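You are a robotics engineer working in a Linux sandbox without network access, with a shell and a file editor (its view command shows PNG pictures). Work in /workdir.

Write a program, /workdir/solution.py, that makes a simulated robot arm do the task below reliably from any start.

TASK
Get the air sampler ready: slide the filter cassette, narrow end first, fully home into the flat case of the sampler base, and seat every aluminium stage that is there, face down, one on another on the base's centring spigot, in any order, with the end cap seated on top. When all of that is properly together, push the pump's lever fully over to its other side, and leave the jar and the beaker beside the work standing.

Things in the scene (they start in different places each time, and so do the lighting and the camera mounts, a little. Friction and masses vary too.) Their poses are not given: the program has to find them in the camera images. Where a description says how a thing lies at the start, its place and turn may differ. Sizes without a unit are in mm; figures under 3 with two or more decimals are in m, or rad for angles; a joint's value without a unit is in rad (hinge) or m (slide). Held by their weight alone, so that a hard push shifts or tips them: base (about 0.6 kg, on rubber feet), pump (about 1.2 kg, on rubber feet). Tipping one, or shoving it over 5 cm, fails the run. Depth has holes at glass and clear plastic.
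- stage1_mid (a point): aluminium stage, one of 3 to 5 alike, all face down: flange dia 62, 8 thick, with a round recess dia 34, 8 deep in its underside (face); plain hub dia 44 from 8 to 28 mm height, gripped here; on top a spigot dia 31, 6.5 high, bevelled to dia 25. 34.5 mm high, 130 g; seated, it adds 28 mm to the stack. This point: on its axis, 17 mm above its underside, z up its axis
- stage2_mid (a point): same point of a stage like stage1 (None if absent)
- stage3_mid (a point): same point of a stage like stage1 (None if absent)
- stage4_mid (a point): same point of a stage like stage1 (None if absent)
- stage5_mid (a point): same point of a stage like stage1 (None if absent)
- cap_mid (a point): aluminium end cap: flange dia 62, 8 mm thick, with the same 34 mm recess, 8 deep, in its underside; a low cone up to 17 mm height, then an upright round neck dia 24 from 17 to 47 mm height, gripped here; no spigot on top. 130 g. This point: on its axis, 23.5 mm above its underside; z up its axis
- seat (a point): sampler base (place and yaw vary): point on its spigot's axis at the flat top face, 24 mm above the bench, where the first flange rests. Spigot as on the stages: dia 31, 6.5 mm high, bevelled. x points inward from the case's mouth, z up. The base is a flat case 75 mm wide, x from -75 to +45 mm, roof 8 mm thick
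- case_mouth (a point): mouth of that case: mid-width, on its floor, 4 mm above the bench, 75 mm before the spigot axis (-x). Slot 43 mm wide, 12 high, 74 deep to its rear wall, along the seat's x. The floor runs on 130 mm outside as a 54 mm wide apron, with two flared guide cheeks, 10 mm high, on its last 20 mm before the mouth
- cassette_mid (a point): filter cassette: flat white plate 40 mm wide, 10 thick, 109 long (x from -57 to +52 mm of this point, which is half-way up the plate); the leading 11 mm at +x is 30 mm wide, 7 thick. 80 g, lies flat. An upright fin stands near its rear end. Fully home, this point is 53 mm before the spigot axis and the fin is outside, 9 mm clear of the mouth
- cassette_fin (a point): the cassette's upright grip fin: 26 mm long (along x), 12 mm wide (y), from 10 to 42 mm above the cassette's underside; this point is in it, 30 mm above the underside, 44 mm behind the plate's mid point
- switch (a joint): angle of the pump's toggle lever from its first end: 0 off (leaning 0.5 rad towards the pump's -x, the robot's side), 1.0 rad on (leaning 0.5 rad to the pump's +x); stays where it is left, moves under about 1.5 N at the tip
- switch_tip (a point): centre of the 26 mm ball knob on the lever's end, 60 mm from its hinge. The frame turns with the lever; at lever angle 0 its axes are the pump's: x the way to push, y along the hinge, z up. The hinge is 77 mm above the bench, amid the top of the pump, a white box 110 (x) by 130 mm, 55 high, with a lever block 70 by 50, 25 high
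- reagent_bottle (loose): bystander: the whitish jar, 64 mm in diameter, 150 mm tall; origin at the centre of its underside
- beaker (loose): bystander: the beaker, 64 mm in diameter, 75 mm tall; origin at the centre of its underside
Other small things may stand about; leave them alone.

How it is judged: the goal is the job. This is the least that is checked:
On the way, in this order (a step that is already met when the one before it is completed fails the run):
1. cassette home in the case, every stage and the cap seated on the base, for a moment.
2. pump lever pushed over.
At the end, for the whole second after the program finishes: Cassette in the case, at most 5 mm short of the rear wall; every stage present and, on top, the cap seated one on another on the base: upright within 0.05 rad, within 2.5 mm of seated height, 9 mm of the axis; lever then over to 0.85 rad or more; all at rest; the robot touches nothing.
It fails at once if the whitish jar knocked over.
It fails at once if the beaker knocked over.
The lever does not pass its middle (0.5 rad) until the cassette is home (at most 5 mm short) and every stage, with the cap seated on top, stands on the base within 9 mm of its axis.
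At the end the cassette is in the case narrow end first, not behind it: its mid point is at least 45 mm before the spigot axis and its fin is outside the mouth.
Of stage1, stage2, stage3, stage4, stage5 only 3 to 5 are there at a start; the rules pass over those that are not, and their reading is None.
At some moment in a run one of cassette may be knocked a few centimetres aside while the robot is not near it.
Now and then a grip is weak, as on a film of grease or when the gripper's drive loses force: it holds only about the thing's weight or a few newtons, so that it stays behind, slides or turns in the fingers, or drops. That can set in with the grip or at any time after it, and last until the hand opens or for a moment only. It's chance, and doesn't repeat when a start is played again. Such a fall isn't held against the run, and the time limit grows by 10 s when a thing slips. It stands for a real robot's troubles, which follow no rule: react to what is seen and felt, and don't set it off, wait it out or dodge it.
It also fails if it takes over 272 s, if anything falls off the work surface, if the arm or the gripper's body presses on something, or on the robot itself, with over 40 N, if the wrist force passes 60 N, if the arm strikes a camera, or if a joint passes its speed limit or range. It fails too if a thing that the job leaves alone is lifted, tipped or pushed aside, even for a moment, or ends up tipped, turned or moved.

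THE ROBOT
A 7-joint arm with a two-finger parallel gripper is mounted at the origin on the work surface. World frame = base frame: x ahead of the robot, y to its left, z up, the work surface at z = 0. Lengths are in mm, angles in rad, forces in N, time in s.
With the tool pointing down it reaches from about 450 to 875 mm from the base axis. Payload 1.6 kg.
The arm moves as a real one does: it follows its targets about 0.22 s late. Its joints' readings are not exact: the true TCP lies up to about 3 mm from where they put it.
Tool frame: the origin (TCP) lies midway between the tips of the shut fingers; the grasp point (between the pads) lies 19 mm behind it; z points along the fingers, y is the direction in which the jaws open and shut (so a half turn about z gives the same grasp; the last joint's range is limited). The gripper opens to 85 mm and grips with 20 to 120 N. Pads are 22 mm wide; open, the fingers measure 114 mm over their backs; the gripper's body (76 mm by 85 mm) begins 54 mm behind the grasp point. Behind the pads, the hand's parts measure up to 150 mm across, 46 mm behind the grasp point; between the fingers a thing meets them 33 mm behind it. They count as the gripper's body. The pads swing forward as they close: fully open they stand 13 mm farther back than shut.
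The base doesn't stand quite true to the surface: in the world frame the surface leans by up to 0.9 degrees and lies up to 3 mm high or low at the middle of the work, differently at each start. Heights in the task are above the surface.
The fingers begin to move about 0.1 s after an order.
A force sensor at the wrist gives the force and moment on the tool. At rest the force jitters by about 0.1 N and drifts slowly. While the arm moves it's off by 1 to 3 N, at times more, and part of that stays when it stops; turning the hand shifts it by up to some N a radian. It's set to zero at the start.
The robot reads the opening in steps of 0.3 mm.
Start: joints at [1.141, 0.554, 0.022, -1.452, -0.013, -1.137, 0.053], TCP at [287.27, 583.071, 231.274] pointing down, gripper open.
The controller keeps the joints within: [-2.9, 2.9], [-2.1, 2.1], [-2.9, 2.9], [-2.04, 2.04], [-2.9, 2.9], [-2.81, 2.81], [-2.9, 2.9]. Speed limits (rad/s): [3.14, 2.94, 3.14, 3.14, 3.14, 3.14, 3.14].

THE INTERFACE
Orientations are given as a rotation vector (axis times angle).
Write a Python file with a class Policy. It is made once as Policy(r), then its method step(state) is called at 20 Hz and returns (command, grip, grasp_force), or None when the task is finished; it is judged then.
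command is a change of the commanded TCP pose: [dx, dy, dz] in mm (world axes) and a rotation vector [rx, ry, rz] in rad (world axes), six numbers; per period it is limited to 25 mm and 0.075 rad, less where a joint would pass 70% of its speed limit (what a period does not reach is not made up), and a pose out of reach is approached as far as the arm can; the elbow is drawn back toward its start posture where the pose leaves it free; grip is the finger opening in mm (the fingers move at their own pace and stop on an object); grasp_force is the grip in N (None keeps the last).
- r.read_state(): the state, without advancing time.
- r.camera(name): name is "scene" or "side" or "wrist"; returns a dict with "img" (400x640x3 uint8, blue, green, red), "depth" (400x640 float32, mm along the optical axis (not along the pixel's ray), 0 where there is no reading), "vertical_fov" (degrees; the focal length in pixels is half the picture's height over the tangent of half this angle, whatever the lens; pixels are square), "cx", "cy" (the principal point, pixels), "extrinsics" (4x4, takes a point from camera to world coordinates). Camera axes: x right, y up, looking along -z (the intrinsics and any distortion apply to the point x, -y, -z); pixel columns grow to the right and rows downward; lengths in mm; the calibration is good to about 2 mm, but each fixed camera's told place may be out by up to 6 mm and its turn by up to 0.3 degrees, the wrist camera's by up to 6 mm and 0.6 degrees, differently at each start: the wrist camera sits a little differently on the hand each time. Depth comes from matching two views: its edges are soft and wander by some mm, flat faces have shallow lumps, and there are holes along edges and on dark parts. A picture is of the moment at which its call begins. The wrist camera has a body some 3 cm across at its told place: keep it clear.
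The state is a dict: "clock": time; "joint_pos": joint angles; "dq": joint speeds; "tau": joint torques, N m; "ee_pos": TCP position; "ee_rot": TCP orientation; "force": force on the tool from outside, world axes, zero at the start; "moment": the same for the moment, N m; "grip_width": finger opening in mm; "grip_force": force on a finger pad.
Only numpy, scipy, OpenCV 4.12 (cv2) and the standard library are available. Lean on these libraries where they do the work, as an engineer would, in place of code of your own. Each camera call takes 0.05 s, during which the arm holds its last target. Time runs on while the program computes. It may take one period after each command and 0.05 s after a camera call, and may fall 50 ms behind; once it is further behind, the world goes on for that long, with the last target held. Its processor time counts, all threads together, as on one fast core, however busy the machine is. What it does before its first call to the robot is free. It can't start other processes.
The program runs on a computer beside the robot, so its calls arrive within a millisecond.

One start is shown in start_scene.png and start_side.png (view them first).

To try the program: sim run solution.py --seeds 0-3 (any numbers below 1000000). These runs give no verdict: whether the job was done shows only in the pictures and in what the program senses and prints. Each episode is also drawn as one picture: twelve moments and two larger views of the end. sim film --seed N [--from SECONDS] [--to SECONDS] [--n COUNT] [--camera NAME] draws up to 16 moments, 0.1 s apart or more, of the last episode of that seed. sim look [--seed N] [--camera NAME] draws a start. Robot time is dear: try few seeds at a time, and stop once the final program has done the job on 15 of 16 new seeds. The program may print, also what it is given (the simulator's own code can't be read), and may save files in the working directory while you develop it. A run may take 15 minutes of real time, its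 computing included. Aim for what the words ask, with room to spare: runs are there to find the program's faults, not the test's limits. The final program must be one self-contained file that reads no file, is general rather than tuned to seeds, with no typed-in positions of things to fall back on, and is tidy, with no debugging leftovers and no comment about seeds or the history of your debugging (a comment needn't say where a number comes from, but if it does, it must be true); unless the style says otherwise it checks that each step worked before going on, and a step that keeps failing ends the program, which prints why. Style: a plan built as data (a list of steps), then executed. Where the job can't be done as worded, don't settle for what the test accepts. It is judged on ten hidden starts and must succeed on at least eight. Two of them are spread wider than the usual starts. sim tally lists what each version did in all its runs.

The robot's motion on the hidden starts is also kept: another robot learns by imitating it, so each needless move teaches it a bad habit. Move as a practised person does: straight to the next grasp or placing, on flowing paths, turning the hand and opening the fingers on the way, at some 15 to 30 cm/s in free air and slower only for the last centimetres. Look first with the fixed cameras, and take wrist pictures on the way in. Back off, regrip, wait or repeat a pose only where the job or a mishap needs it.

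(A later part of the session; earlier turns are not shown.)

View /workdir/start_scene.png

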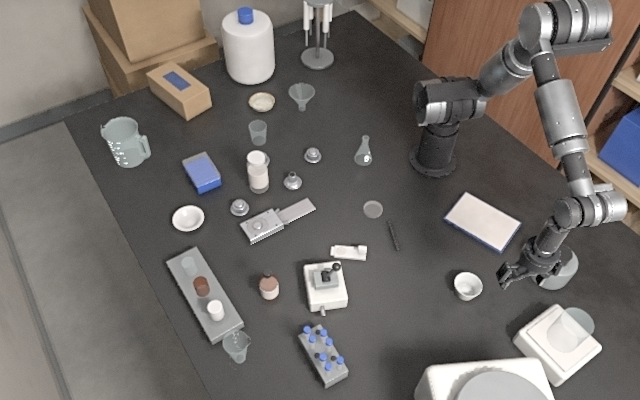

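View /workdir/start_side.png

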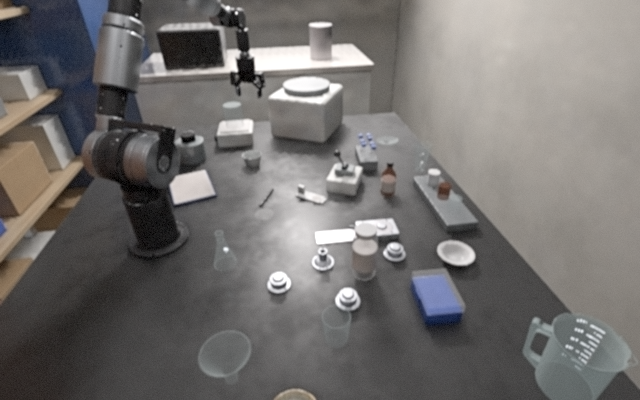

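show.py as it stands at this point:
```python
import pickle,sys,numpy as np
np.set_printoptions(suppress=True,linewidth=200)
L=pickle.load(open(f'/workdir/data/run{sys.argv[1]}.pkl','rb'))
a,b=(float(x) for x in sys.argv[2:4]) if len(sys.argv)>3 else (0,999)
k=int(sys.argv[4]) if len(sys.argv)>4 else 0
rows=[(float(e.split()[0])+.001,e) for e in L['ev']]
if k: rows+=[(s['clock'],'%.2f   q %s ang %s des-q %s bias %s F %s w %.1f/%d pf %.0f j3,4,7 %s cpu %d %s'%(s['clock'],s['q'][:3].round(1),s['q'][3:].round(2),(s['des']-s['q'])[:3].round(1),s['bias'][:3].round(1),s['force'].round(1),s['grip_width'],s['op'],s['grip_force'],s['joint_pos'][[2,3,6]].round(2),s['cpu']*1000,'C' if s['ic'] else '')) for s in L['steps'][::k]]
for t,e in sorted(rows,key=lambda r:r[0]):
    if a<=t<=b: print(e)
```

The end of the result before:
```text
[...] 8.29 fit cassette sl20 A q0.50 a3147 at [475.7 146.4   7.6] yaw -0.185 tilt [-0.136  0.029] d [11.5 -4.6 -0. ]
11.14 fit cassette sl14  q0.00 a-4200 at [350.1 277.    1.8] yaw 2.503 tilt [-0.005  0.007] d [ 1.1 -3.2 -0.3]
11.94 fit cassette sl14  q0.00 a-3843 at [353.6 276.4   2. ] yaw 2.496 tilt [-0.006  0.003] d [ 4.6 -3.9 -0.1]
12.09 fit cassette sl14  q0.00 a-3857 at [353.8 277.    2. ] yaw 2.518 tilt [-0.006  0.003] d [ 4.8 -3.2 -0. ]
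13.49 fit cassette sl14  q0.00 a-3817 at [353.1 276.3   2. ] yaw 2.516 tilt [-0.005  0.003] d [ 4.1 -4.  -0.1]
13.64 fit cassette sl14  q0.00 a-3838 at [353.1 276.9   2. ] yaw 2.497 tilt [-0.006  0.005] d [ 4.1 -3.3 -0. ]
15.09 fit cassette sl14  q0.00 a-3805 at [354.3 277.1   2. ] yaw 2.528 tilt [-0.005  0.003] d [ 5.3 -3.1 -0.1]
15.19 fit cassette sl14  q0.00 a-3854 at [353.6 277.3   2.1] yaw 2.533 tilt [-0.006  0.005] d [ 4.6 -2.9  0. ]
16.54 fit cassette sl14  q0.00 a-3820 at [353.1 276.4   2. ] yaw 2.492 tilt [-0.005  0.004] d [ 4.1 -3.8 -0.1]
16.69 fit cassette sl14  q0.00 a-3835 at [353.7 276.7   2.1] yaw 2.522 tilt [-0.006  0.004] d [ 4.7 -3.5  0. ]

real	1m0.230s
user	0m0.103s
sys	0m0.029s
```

```bash
cd /workdir; python3 show.py 0 0 10.2 2
```

View /workdir/pics/film_28_0.png

```text
0.00   q [285.8 585.4 224.1] ang [ 1.11  0.01 -0.01] des-q [ 0.  -0.2  0. ] bias [0. 0. 0.] F [0. 0. 0.] w 85.5/34 pf 0 j3,4,7 [ 0.02 -1.45  0.05] cpu 1228 
0.84   q [285.9 585.4 224.1] ang [ 1.11  0.01 -0.01] des-q [ 1.5 -8.1  0. ] bias [-0.   0.1 -0. ] F [ 0.  -0.  -0.1] w 85.5/34 pf 0 j3,4,7 [ 0.02 -1.45  0.05] cpu 0 
0.94   q [285.9 584.9 224. ] ang [ 1.12  0.01 -0.01] des-q [  6.  -31.7   0.1] bias [-0.   0.1 -0. ] F [-0.5  0.1 -0.2] w 73.1/34 pf 0 j3,4,7 [ 0.02 -1.45  0.05] cpu 0 
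1.04   q [286.5 578.8 222.9] ang [ 1.15  0.01 -0.01] des-q [ 11.4 -57.2  -1.6] bias [-0.1  0.1 -0.3] F [-0.2  1.8  0.5] w 58.9/34 pf 0 j3,4,7 [ 0.03 -1.47  0.01] cpu 0 
1.14   q [289.6 562.4 222.1] ang [ 1.23  0.01 -0.01] des-q [ 14.3 -72.8 -15. ] bias [-0.3  0.1 -0.7] F [-0.9  2.   0.2] w 44.0/34 pf 0 j3,4,7 [ 0.03 -1.51 -0.08] cpu 1 
1.24   q [295.1 537.8 220.4] ang [ 1.34  0.01 -0.01] des-q [ 14.3 -77.  -33.8] bias [-0.3  0.4 -0.9] F [-2.9  1.6  0.4] w 34.2/34 pf 0 j3,4,7 [ 0.04 -1.58 -0.21] cpu 0 
1.34   q [301.5 509.4 212.5] ang [ 1.46  0.   -0.01] des-q [ 12.6 -74.1 -44.9] bias [-0.1  0.8 -0.7] F [-3.7  1.1 -1.4] w 33.9/34 pf 0 j3,4,7 [ 0.05 -1.65 -0.36] cpu 0 
1.44   q [307.4 480.6 198. ] ang [ 1.59  0.   -0.01] des-q [ 11.6 -70.9 -49.4] bias [ 0.3  1.2 -0.2] F [-3.7 -2.   0.1] w 33.9/34 pf 0 j3,4,7 [ 0.06 -1.73 -0.52] cpu 0 
1.54   q [312.5 453.2 180.2] ang [ 1.71  0.   -0.01] des-q [ 11.3 -69.  -50.5] bias [0.5 1.4 0.2] F [-5.3  1.1  0.2] w 33.9/34 pf 0 j3,4,7 [ 0.07 -1.81 -0.67] cpu 2 
1.64   q [317.3 426.7 161.1] ang [ 1.83  0.   -0.01] des-q [ 11.3 -68.  -50.5] bias [0.8 1.6 0.4] F [-5.  -0.6  2.7] w 33.9/34 pf 0 j3,4,7 [ 0.08 -1.87 -0.82] cpu 1 
1.74   q [321.8 400.9 142.2] ang [ 1.95  0.   -0.  ] des-q [ 11.7 -67.8 -50.6] bias [0.9 1.7 0.5] F [-6.1 -1.   0.3] w 33.9/34 pf 0 j3,4,7 [ 0.08 -1.94 -0.97] cpu 2 
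1.84   q [325.2 377.  124.3] ang [ 2.07 -0.   -0.  ] des-q [ 12.8 -68.4 -50.9] bias [0.8 2.2 0.9] F [-7.1 -1.7 -0.3] w 33.9/34 pf 0 j3,4,7 [ 0.05 -1.99 -1.15] cpu 0 
1.94   q [329.2 353.5 107.2] ang [ 2.17 -0.    0.  ] des-q [ 12.1 -61.7 -46.3] bias [0.5 3.1 1.7] F [-5.7 -3.2 -0.4] w 33.9/34 pf 0 j3,4,7 [-0.03 -2.01 -1.34] cpu 2 
2.04   q [332.  332.7  91.3] ang [ 2.26 -0.01  0.  ] des-q [ 10.4 -47.1 -35. ] bias [-0.1  4.8  2.9] F [-6.6 -3.1 -0.2] w 33.9/34 pf 0 j3,4,7 [-0.13 -2.03 -1.55] cpu 0 
2.14   q [334.6 315.   77.8] ang [ 2.33 -0.01  0.01] des-q [  7.9 -29.8 -21.8] bias [-0.9  6.8  4.3] F [-9.4 -3.2  0. ] w 33.9/34 pf 0 j3,4,7 [-0.23 -2.03 -1.75] cpu 1 
2.19 fit cassette sl14  q0.94 a5179 at [349.  280.2   2.1] yaw 2.514 tilt [-0.006  0.004] d [ 6.5 -5.   2.1]
2.29   q [337.9 299.1  66.2] ang [ 2.4  -0.    0.01] des-q [  5.6 -14.7  -9.9] bias [-1.7  8.5  5.5] F [-8.1 -4.   0.1] w 33.9/34 pf 0 j3,4,7 [-0.32 -2.04 -1.93] cpu 0 
2.39   q [339.4 295.1  63.5] ang [2.42 0.   0.  ] des-q [  8.  -13.7  -5.9] bias [-2.2  9.9  6.6] F [-9.  -4.8 -0.6] w 33.9/34 pf 0 j3,4,7 [-0.35 -2.04 -2.  ] cpu 0 
2.49   q [341.6 292.   62.4] ang [ 2.45  0.   -0.  ] des-q [  7.3 -11.7  -4.4] bias [-2.4 11.   7.5] F [-9.6 -4.4 -0.4] w 33.9/34 pf 0 j3,4,7 [-0.37 -2.04 -2.04] cpu 0 
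2.59   q [344.1 289.1  62. ] ang [ 2.47  0.01 -0.  ] des-q [ 4.8 -8.9 -5.8] bias [-2.7 12.1  8.3] F [-9.4 -4.8  0.1] w 33.9/34 pf 0 j3,4,7 [-0.37 -2.04 -2.08] cpu 1 
2.69   q [346.1 286.8  61.4] ang [ 2.49  0.01 -0.  ] des-q [  2.8  -6.5 -10.7] bias [-2.9 13.   8.9] F [-9.1 -4.8 -0.1] w 33.9/34 pf 0 j3,4,7 [-0.38 -2.04 -2.11] cpu 2 
2.79   q [347.6 284.9  59.5] ang [ 2.5   0.01 -0.  ] des-q [  1.3  -4.6 -17.2] bias [-3.  13.7  9.4] F [-8.7 -4.7 -0.3] w 33.9/34 pf 0 j3,4,7 [-0.38 -2.04 -2.14] cpu 1 
2.89   q [348.4 283.3  54.8] ang [ 2.5   0.01 -0.  ] des-q [  0.5  -3.  -21.5] bias [-3.1 14.1  9.7] F [-8.9 -5.7  0.7] w 33.9/34 pf 0 j3,4,7 [-0.39 -2.04 -2.16] cpu 1 
2.99   q [348.8 281.9  47.4] ang [ 2.51  0.01 -0.  ] des-q [  0.1  -1.6 -22.4] bias [-3.  14.3  9.9] F [-9.1 -6.   0.3] w 33.9/34 pf 0 j3,4,7 [-0.4  -2.04 -2.19] cpu 1 
3.09   q [348.9 280.9  38.7] ang [ 2.51  0.01 -0.  ] des-q [  0.   -0.6 -19. ] bias [-3.  14.3 10. ] F [-8.7 -3.8  0.4] w 33.9/34 pf 0 j3,4,7 [-0.4  -2.04 -2.22] cpu 1 
3.19   q [348.6 280.5  30.3] ang [2.51 0.01 0.  ] des-q [  0.3  -0.2 -12.2] bias [-3.1 14.3 10. ] F [-9.1 -5.6  0.2] w 33.9/34 pf 0 j3,4,7 [-0.4  -2.04 -2.24] cpu 0 
3.29   q [348.4 280.3  24. ] ang [2.51 0.01 0.  ] des-q [ 0.5 -0.1 -5.9] bias [-3.2 14.3  9.9] F [-8.9 -5.1 -0.4] w 33.9/34 pf 0 j3,4,7 [-0.4  -2.04 -2.26] cpu 1 
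3.39   q [348.5 280.3  20.7] ang [2.51 0.01 0.  ] des-q [ 0.4 -0.  -2.6] bias [-3.2 14.3 10. ] F [-9.2 -5.2  0. ] w 33.9/34 pf 0 j3,4,7 [-0.4  -2.04 -2.28] cpu 2 
3.49   q [348.8 280.4  19.5] ang [ 2.51  0.01 -0.  ] des-q [ 0.1 -0.1 -1.4] bias [-3.2 14.3 10. ] F [-9.  -4.8 -0.1] w 33.9/0 pf 0 j3,4,7 [-0.4  -2.04 -2.28] cpu 1 
3.59   q [349.1 280.5  19.2] ang [ 2.51  0.01 -0.  ] des-q [-0.2 -0.3 -1.2] bias [-3.2 14.3 10.2] F [-9.2 -4.8 -0.1] w 28.1/0 pf 0 j3,4,7 [-0.4  -2.04 -2.29] cpu 0 
3.69   q [349.3 280.5  19. ] ang [ 2.51  0.01 -0.  ] des-q [-0.4 -0.2 -0.9] bias [-3.1 14.4 10.3] F [-9.1 -5.1 -0. ] w 13.2/0 pf 0 j3,4,7 [-0.4  -2.04 -2.29] cpu 0 
3.79   q [349.5 280.4  19.2] ang [ 2.51  0.01 -0.  ] des-q [-0.6 -0.1 -0.9] bias [-3.  14.4 10.5] F [-10.9  -3.7  18.6] w 10.6/0 pf 79 j3,4,7 [-0.4  -2.04 -2.29] cpu 22 
3.89   q [349.5 280.4  19.2] ang [ 2.51  0.01 -0.  ] des-q [-0.6 -0.1  4. ] bias [-2.9 14.4 10.7] F [-11.2  -3.4  18.5] w 10.6/0 pf 79 j3,4,7 [-0.4  -2.04 -2.29] cpu 0 
3.99   q [349.5 280.3  19.2] ang [ 2.51  0.01 -0.  ] des-q [-0.6 -0.  15.8] bias [-2.8 14.4 10.9] F [-9.9 -2.2  9.3] w 10.6/0 pf 78 j3,4,7 [-0.41 -2.04 -2.29] cpu 0 
4.09   q [348.6 278.7  21. ] ang [2.51 0.01 0.  ] des-q [ 1.   0.5 25.6] bias [-2.8 14.1 10.7] F [-9.  -5.3 -1.4] w 10.6/0 pf 78 j3,4,7 [-0.41 -2.04 -2.28] cpu 0 
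4.19   q [348.4 278.1  28.7] ang [2.51 0.01 0.  ] des-q [ 3.3 -1.9 22.3] bias [-3.  13.6 10.3] F [-8.5 -6.  -1.1] w 10.6/0 pf 78 j3,4,7 [-0.42 -2.03 -2.27] cpu 1 
4.24 fit cassette sl4 A q0.97 a5243 at [348.8 279.   17. ] yaw 2.502 tilt [ 0.002 -0.001] d [0.3 0.8 0. ]
4.34   q [350.7 278.6  43.6] ang [ 2.47  0.01 -0.  ] des-q [ 4.7 -7.9  7.5] bias [-2.9 13.6 10.2] F [-9.2 -4.9 -0.9] w 10.6/0 pf 78 j3,4,7 [-0.45 -2.02 -2.23] cpu 0 
4.44   q [352.2 276.8  48.8] ang [ 2.42  0.01 -0.  ] des-q [  7.6 -12.5   2.3] bias [-2.8 13.8 10.4] F [-8.8 -4.3 -0.9] w 10.6/0 pf 78 j3,4,7 [-0.47 -2.02 -2.19] cpu 1 
4.54   q [354.4 273.8  51.4] ang [ 2.33  0.01 -0.  ] des-q [  9.3 -15.2  -0.3] bias [-2.7 14.1 10.7] F [-7.8 -2.6 -1.2] w 10.6/0 pf 78 j3,4,7 [-0.5  -2.01 -2.13] cpu 0 
4.64   q [357.6 268.6  52.3] ang [ 2.21  0.01 -0.  ] des-q [  9.5 -15.2  -1.2] bias [-2.7 14.2 11.1] F [-6.8 -2.6 -0.9] w 10.6/0 pf 78 j3,4,7 [-0.53 -2.01 -2.05] cpu 0 
4.74   q [361.1 262.7  52.1] ang [ 2.08  0.01 -0.  ] des-q [  9.5 -14.4  -1. ] bias [-2.7 14.2 11.3] F [-6.9 -2.9 -0.2] w 10.6/0 pf 78 j3,4,7 [-0.56 -2.   -1.97] cpu 2 
4.84   q [364.8 256.9  51.8] ang [ 1.95  0.01 -0.  ] des-q [  9.3 -13.7  -0.7] bias [-2.7 14.1 11.4] F [-6.5 -1.8 -0.9] w 10.6/0 pf 78 j3,4,7 [-0.59 -1.99 -1.88] cpu 1 
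4.94   q [368.4 251.4  51.6] ang [ 1.82  0.01 -0.  ] des-q [  9.2 -13.3  -0.5] bias [-2.7 14.1 11.4] F [-4.4 -0.7  0.2] w 10.6/0 pf 78 j3,4,7 [-0.62 -1.99 -1.79] cpu 1 
5.04   q [371.8 246.2  51.4] ang [ 1.69  0.01 -0.  ] des-q [  9.2 -13.2  -0.3] bias [-2.7 14.  11.5] F [-4.8 -1.  -1.5] w 10.6/0 pf 78 j3,4,7 [-0.65 -1.98 -1.7 ] cpu 2 
5.14   q [375.3 241.1  51.3] ang [ 1.56  0.   -0.  ] des-q [  9.2 -13.2  -0.2] bias [-2.7 14.  11.5] F [-5.6 -0.8 -3.1] w 10.6/0 pf 78 j3,4,7 [-0.67 -1.97 -1.62] cpu 1 
5.24   q [378.8 236.   51.3] ang [ 1.43  0.   -0.  ] des-q [  9.2 -13.2  -0.2] bias [-2.7 14.  11.5] F [-2.1 -1.2 -0.2] w 10.6/0 pf 78 j3,4,7 [-0.7  -1.97 -1.53] cpu 0 
5.34   q [382.3 230.9  51.2] ang [ 1.31  0.   -0.  ] des-q [  9.2 -13.3  -0.1] bias [-2.8 14.  11.5] F [-1.5  0.2 -0.5] w 10.6/0 pf 78 j3,4,7 [-0.73 -1.96 -1.44] cpu 2 
5.44   q [385.7 226.   51.2] ang [ 1.18  0.   -0.  ] des-q [  9.3 -13.4  -0.1] bias [-2.8 14.  11.6] F [-1.   0.3 -0.3] w 10.6/0 pf 78 j3,4,7 [-0.76 -1.96 -1.35] cpu 0 
5.54   q [388.9 221.3  51.2] ang [ 1.06  0.   -0.  ] des-q [  9.5 -13.9  -0.1] bias [-2.9 14.1 11.6] F [0.3 0.3 0.3] w 10.6/0 pf 78 j3,4,7 [-0.78 -1.95 -1.26] cpu 0 
5.64   q [392.1 216.8  51.1] ang [ 0.94  0.   -0.  ] des-q [  9.8 -14.5  -0. ] bias [-3.  14.3 11.6] F [ 0.2 -0.3 -0.7] w 10.6/0 pf 78 j3,4,7 [-0.81 -1.94 -1.17] cpu 0 
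5.69 fit cassette sl4 A q0.97 a5130 at [395.  213.9  34.1] yaw 0.896 tilt [-0.005 -0.003] d [ 0.5 -0.6  0. ]
5.69 fit base sl14  q0.96 a12483 at [610.2 124.5   4.8] yaw -0.186 tilt [-0.005  0.01 ] d [ 5.3 -1.8  4.8]
5.79   q [397.4 209.1  51.1] ang [ 0.75  0.   -0.  ] des-q [  8.5 -12.7   0.1] bias [-3.2 14.6 11.6] F [ 3.  -2.3  0.1] w 10.6/0 pf 78 j3,4,7 [-0.84 -1.94 -1.04] cpu 1 
5.89   q [400.2 204.8  51. ] ang [ 0.65  0.   -0.  ] des-q [ 10.5 -15.8   0.6] bias [-3.4 14.9 11.5] F [ 3.2 -2.5  0.2] w 10.6/0 pf 78 j3,4,7 [-0.86 -1.93 -0.97] cpu 0 
5.99   q [403.4 200.4  51.2] ang [0.54 0.   0.  ] des-q [ 12.  -18.8   1.1] bias [-3.5 15.1 11.6] F [ 5.1 -1.  -0.2] w 10.6/0 pf 78 j3,4,7 [-0.89 -1.93 -0.88] cpu 1 
6.09   q [407.5 194.3  51.6] ang [ 0.41  0.   -0.  ] des-q [ 12.1 -19.4   1.4] bias [-3.5 15.3 11.6] F [ 5.2 -1.9 -0.7] w 10.6/0 pf 78 j3,4,7 [-0.91 -1.92 -0.79] cpu 0 
6.19   q [412.1 187.2  52. ] ang [ 0.27  0.   -0.  ] des-q [ 11.7 -18.8   1.7] bias [-3.5 15.3 11.6] F [ 4.9 -4.3 -0.4] w 10.6/0 pf 78 j3,4,7 [-0.94 -1.91 -0.68] cpu 0 
6.29   q [416.7 179.7  52.5] ang [ 0.14  0.   -0.  ] des-q [ 10.4 -16.6   1.7] bias [-3.6 15.4 11.6] F [ 4.5 -6.  -0.1] w 10.6/0 pf 78 j3,4,7 [-0.96 -1.91 -0.58] cpu 0 
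6.39   q [421.1 172.8  53.1] ang [ 0.02  0.   -0.  ] des-q [  7.7 -12.2   1.4] bias [-3.5 15.4 11.6] F [ 6.  -5.7 -1. ] w 10.6/0 pf 78 j3,4,7 [-0.98 -1.9  -0.49] cpu 0 
6.49 fit cassette sl4 A q0.97 a5133 at [425.2 166.6  36.6] yaw -0.088 tilt [-0.007  0.009] d [ 0.1  1.  -0.1]
6.49 fit base sl4  q0.82 a2754 at [608.3 124.2   4.3] yaw -0.183 tilt [-0.005  0.008] d [-1.9 -0.3 -0.5]
6.49   q [424.8 166.8  53.7] ang [-0.08  0.   -0.01] des-q [ 4.2 -6.7  0.8] bias [-3.5 15.4 11.5] F [ 5.4 -6.4 -1.9] w 10.6/0 pf 78 j3,4,7 [-1.   -1.89 -0.41] cpu 31 
6.64   q [427.9 161.7  54.1] ang [-0.17  0.   -0.01] des-q [ 0.5 -2.5 -2.1] bias [-3.5 15.3 11.5] F [ 6.8 -7.4 -0.7] w 10.6/0 pf 78 j3,4,7 [-1.02 -1.89 -0.35] cpu 0 
6.74   q [428.6 160.6  53.9] ang [-0.19  0.   -0.01] des-q [-0.6 -1.9 -9.6] bias [-3.5 15.2 11.4] F [ 6.5 -7.  -0.8] w 10.6/0 pf 78 j3,4,7 [-1.02 -1.89 -0.33] cpu 0 
6.84   q [429.6 159.6  52.6] ang [-0.2   0.   -0.01] des-q [ -1.5  -1.  -16.4] bias [-3.2 15.2 11.4] F [ 6.8 -7.3  0.1] w 10.6/0 pf 78 j3,4,7 [-1.02 -1.89 -0.33] cpu 0 
6.94   q [429.7 159.1  47.4] ang [-0.19  0.   -0.  ] des-q [ -1.6  -0.5 -17.7] bias [-2.9 15.2 11.5] F [ 6.6 -6.9 -0.2] w 10.6/0 pf 78 j3,4,7 [-1.01 -1.89 -0.34] cpu 0 
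7.04   q [428.9 158.6  39.9] ang [-0.19  0.   -0.01] des-q [ -0.7  -0.  -13.4] bias [-2.7 15.1 11.4] F [ 6.5 -7.5 -0.5] w 10.6/0 pf 78 j3,4,7 [-1.   -1.89 -0.35] cpu 0 
7.14   q [428.2 158.   33.1] ang [-0.19  0.   -0.01] des-q [-0.1  0.5 -7.1] bias [-2.8 15.  11.2] F [ 6.3 -6.8 -0. ] w 10.6/0 pf 78 j3,4,7 [-0.99 -1.9  -0.36] cpu 0 
7.24 fit cassette sl4 A q0.97 a5273 at [428.3 157.1  11.4] yaw -0.184 tilt [-0.004  0.008] d [ 0.  -0.3 -0. ]
7.24 fit base sl4  q0.84 a2205 at [609.3 122.6   4.1] yaw -0.203 tilt [-0.003  0.008] d [-0.1 -1.8 -0.5]
7.24   q [427.9 157.7  28.5] ang [-0.19  0.   -0.01] des-q [ 0.3  0.9 -2.6] bias [-2.8 14.9 11.1] F [ 6.6 -6.8 -1.5] w 10.6/0 pf 78 j3,4,7 [-0.98 -1.9  -0.37] cpu 35 C
7.39   q [428.  157.8  26.2] ang [-0.19  0.   -0.01] des-q [ 2.1  1.3 -1.2] bias [-2.8 14.9 11.1] F [ 6.4 -7.1 -0.5] w 10.6/0 pf 78 j3,4,7 [-0.97 -1.9  -0.38] cpu 2 C
7.49   q [428.1 158.   25.7] ang [-0.19  0.   -0.01] des-q [ 7.1  0.3 -0.9] bias [-2.8 14.9 11.1] F [ 6.5 -6.9 -0.5] w 10.6/0 pf 78 j3,4,7 [-0.97 -1.9  -0.38] cpu 0 C
7.59   q [429.2 157.6  25. ] ang [-0.19  0.   -0.01] des-q [11.3 -0.5 -0.1] bias [-2.8 14.9 11.1] F [ 5.9 -7.2  0.6] w 10.6/0 pf 78 j3,4,7 [-0.97 -1.9  -0.37] cpu 0 C
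7.69   q [433.2 157.9  24.6] ang [-0.2   0.   -0.01] des-q [12.8 -1.8  0.3] bias [-2.8 14.9 11.1] F [ 4.1 -6.7  8.2] w 10.6/0 pf 79 j3,4,7 [-0.97 -1.89 -0.36] cpu 2 C
7.79   q [438.1 157.1  24.6] ang [-0.2   0.   -0.01] des-q [13.2 -2.   0.3] bias [-2.8 14.9 11.1] F [ 5.  -6.5  6.8] w 10.6/0 pf 79 j3,4,7 [-0.97 -1.88 -0.36] cpu 0 C
7.89   q [443.2 156.   24.7] ang [-0.2   0.   -0.01] des-q [13.6 -2.   0.3] bias [-2.8 14.9 11.1] F [ 5.2 -6.4  7.7] w 10.6/0 pf 79 j3,4,7 [-0.97 -1.87 -0.36] cpu 0 C
7.99   q [448.4 154.9  24.7] ang [-0.2   0.   -0.01] des-q [13.7 -2.   0.3] bias [-2.8 14.9 11.1] F [ 3.9 -7.4  7.5] w 10.6/0 pf 79 j3,4,7 [-0.97 -1.86 -0.35] cpu 0 C
8.09   q [453.6 153.7  24.7] ang [-0.2   0.   -0.01] des-q [13.9 -1.8  0.4] bias [-2.8 14.9 11.1] F [ 3.  -5.9 15.8] w 10.6/0 pf 80 j3,4,7 [-0.96 -1.85 -0.35] cpu 2 C
8.19   q [458.6 152.6  24.7] ang [-0.2   0.   -0.01] des-q [14.3 -1.8  0.4] bias [-2.8 14.9 11.1] F [ 3.  -5.7 16.2] w 10.6/0 pf 80 j3,4,7 [-0.95 -1.83 -0.34] cpu 0 C
8.29 fit cassette sl4 A q0.62 a4019 at [464.5 151.7   7.8] yaw -0.219 tilt [-0.008  0.008] d [0.3 0.7 0.2]
8.29 fit cassette sl20 A q0.50 a3147 at [475.7 146.4   7.6] yaw -0.185 tilt [-0.136  0.029] d [11.5 -4.6 -0. ]
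8.29   q [463.9 151.6  24.7] ang [-0.2   0.   -0.01] des-q [11.7 -1.3  0.4] bias [-2.9 14.8 11. ] F [ 3.7 -6.1 15.4] w 10.6/34 pf 80 j3,4,7 [-0.94 -1.82 -0.33] cpu 37 
8.44   q [471.3 150.2  24.7] ang [-0.2   0.   -0.01] des-q [4.3 0.1 0.3] bias [-3.  14.6 11. ] F [ 3.  -6.4 15.1] w 10.6/34 pf 80 j3,4,7 [-0.92 -1.81 -0.32] cpu 1 
8.54   q [473.4 149.6  23.5] ang [-0.2   0.   -0.01] des-q [2.2 0.7 1.6] bias [-3.1 14.4 10.7] F [ 6.7 -7.2 -0.2] w 23.8/34 pf 0 j3,4,7 [-0.91 -1.81 -0.31] cpu 1 
8.64   q [474.  149.6  23.2] ang [-0.2   0.01 -0.01] des-q [1.6 0.7 2. ] bias [-3.3 14.2 10.3] F [ 6.3 -7.7 -0.3] w 33.9/34 pf 0 j3,4,7 [-0.9  -1.81 -0.3 ] cpu 0 
8.74   q [475.1 150.1  24.1] ang [-0.2   0.   -0.01] des-q [0.5 0.2 4.6] bias [-3.3 14.2 10.1] F [ 6.8 -7.3  0.1] w 33.9/34 pf 0 j3,4,7 [-0.89 -1.81 -0.29] cpu 0 
8.84   q [476.1 150.7  25.3] ang [-0.2   0.   -0.01] des-q [-0.5 -0.4 13.3] bias [-3.2 14.3 10.1] F [ 6.3 -7.1 -0.5] w 33.9/34 pf 0 j3,4,7 [-0.87 -1.81 -0.28] cpu 1 
8.94   q [476.2 150.8  28.3] ang [-0.2   0.   -0.01] des-q [-0.6 -0.5 23.3] bias [-3.  14.4 10.3] F [ 6.  -7.5 -0.7] w 33.9/34 pf 0 j3,4,7 [-0.86 -1.81 -0.27] cpu 0 
9.04   q [476.3 150.   35.2] ang [-0.2   0.   -0.01] des-q [-0.7  0.3 26.2] bias [-2.9 14.4 10.3] F [ 6.3 -7.5  0.2] w 33.9/34 pf 0 j3,4,7 [-0.86 -1.81 -0.25] cpu 1 
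9.14   q [475.5 149.3  44.9] ang [-0.2   0.   -0.01] des-q [ 0.1  1.  20. ] bias [-2.9 14.1 10.3] F [ 6.8 -7.4  0.5] w 33.9/34 pf 0 j3,4,7 [-0.86 -1.81 -0.24] cpu 1 
9.24   q [475.6 149.6  54.6] ang [-0.2   0.   -0.01] des-q [ 0.   0.7 10.4] bias [-3.  14.  10.2] F [ 6.5 -6.9 -0.4] w 33.9/34 pf 0 j3,4,7 [-0.86 -1.81 -0.22] cpu 0 
9.34   q [476.1 149.5  61.5] ang [-0.2   0.   -0.01] des-q [-0.5  0.8  3.6] bias [-2.9 13.8 10.4] F [ 7.  -7.3  0.3] w 33.9/34 pf 0 j3,4,7 [-0.86 -1.8  -0.2 ] cpu 1 
9.44   q [475.4 151.3  63.8] ang [-0.19  0.   -0.01] des-q [-0.2 -0.7  1.3] bias [-2.9 14.1 10.5] F [ 6.2 -6.9  0.6] w 33.9/34 pf 0 j3,4,7 [-0.85 -1.8  -0.19] cpu 0 
9.54   q [475.8 152.1  64.5] ang [-0.19  0.   -0.01] des-q [-2.9  0.9  0.6] bias [-2.9 14.5 10.5] F [ 6.8 -7.1 -0.5] w 33.9/34 pf 0 j3,4,7 [-0.84 -1.8  -0.18] cpu 2 
9.64   q [475.3 151.7  64.5] ang [-0.18  0.   -0.01] des-q [-7.   6.2  0.6] bias [-2.9 14.7 10.4] F [ 7.4 -7.8  0.1] w 33.9/34 pf 0 j3,4,7 [-0.82 -1.81 -0.17] cpu 0 
9.74   q [473.3 152.3  64.4] ang [-0.15  0.   -0.01] des-q [-10.9  11.4   0.7] bias [-3.  14.6 10.3] F [ 6.7 -7.2 -0.1] w 33.9/34 pf 0 j3,4,7 [-0.8  -1.81 -0.19] cpu 1 
9.84   q [469.8 155.4  64.4] ang [-0.08  0.   -0.01] des-q [-13.2  14.4   0.7] bias [-3.  14.5 10.2] F [ 6.5 -6.1  0.5] w 33.9/34 pf 0 j3,4,7 [-0.78 -1.82 -0.24] cpu 2 
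9.94   q [465.2 160.2  64.7] ang [ 0.02  0.01 -0.01] des-q [-14.4  15.6   0.4] bias [-3.1 14.4 10.1] F [ 5.7 -4.6 -0.9] w 33.9/34 pf 0 j3,4,7 [-0.75 -1.84 -0.3 ] cpu 0 
10.04   q [460.  165.4  64.9] ang [ 0.13  0.01 -0.01] des-q [-15.1  16.3   0.1] bias [-3.  14.2 10.1] F [ 6.  -3.6 -0.6] w 33.9/34 pf 0 j3,4,7 [-0.72 -1.85 -0.38] cpu 0 
10.14   q [454.7 170.8  65.1] ang [ 0.25  0.   -0.01] des-q [-15.6  16.9  -0.1] bias [-2.9 13.9 10.1] F [ 6.  -2.9 -1.4] w 33.9/34 pf 0 j3,4,7 [-0.69 -1.87 -0.46] cpu 0
```

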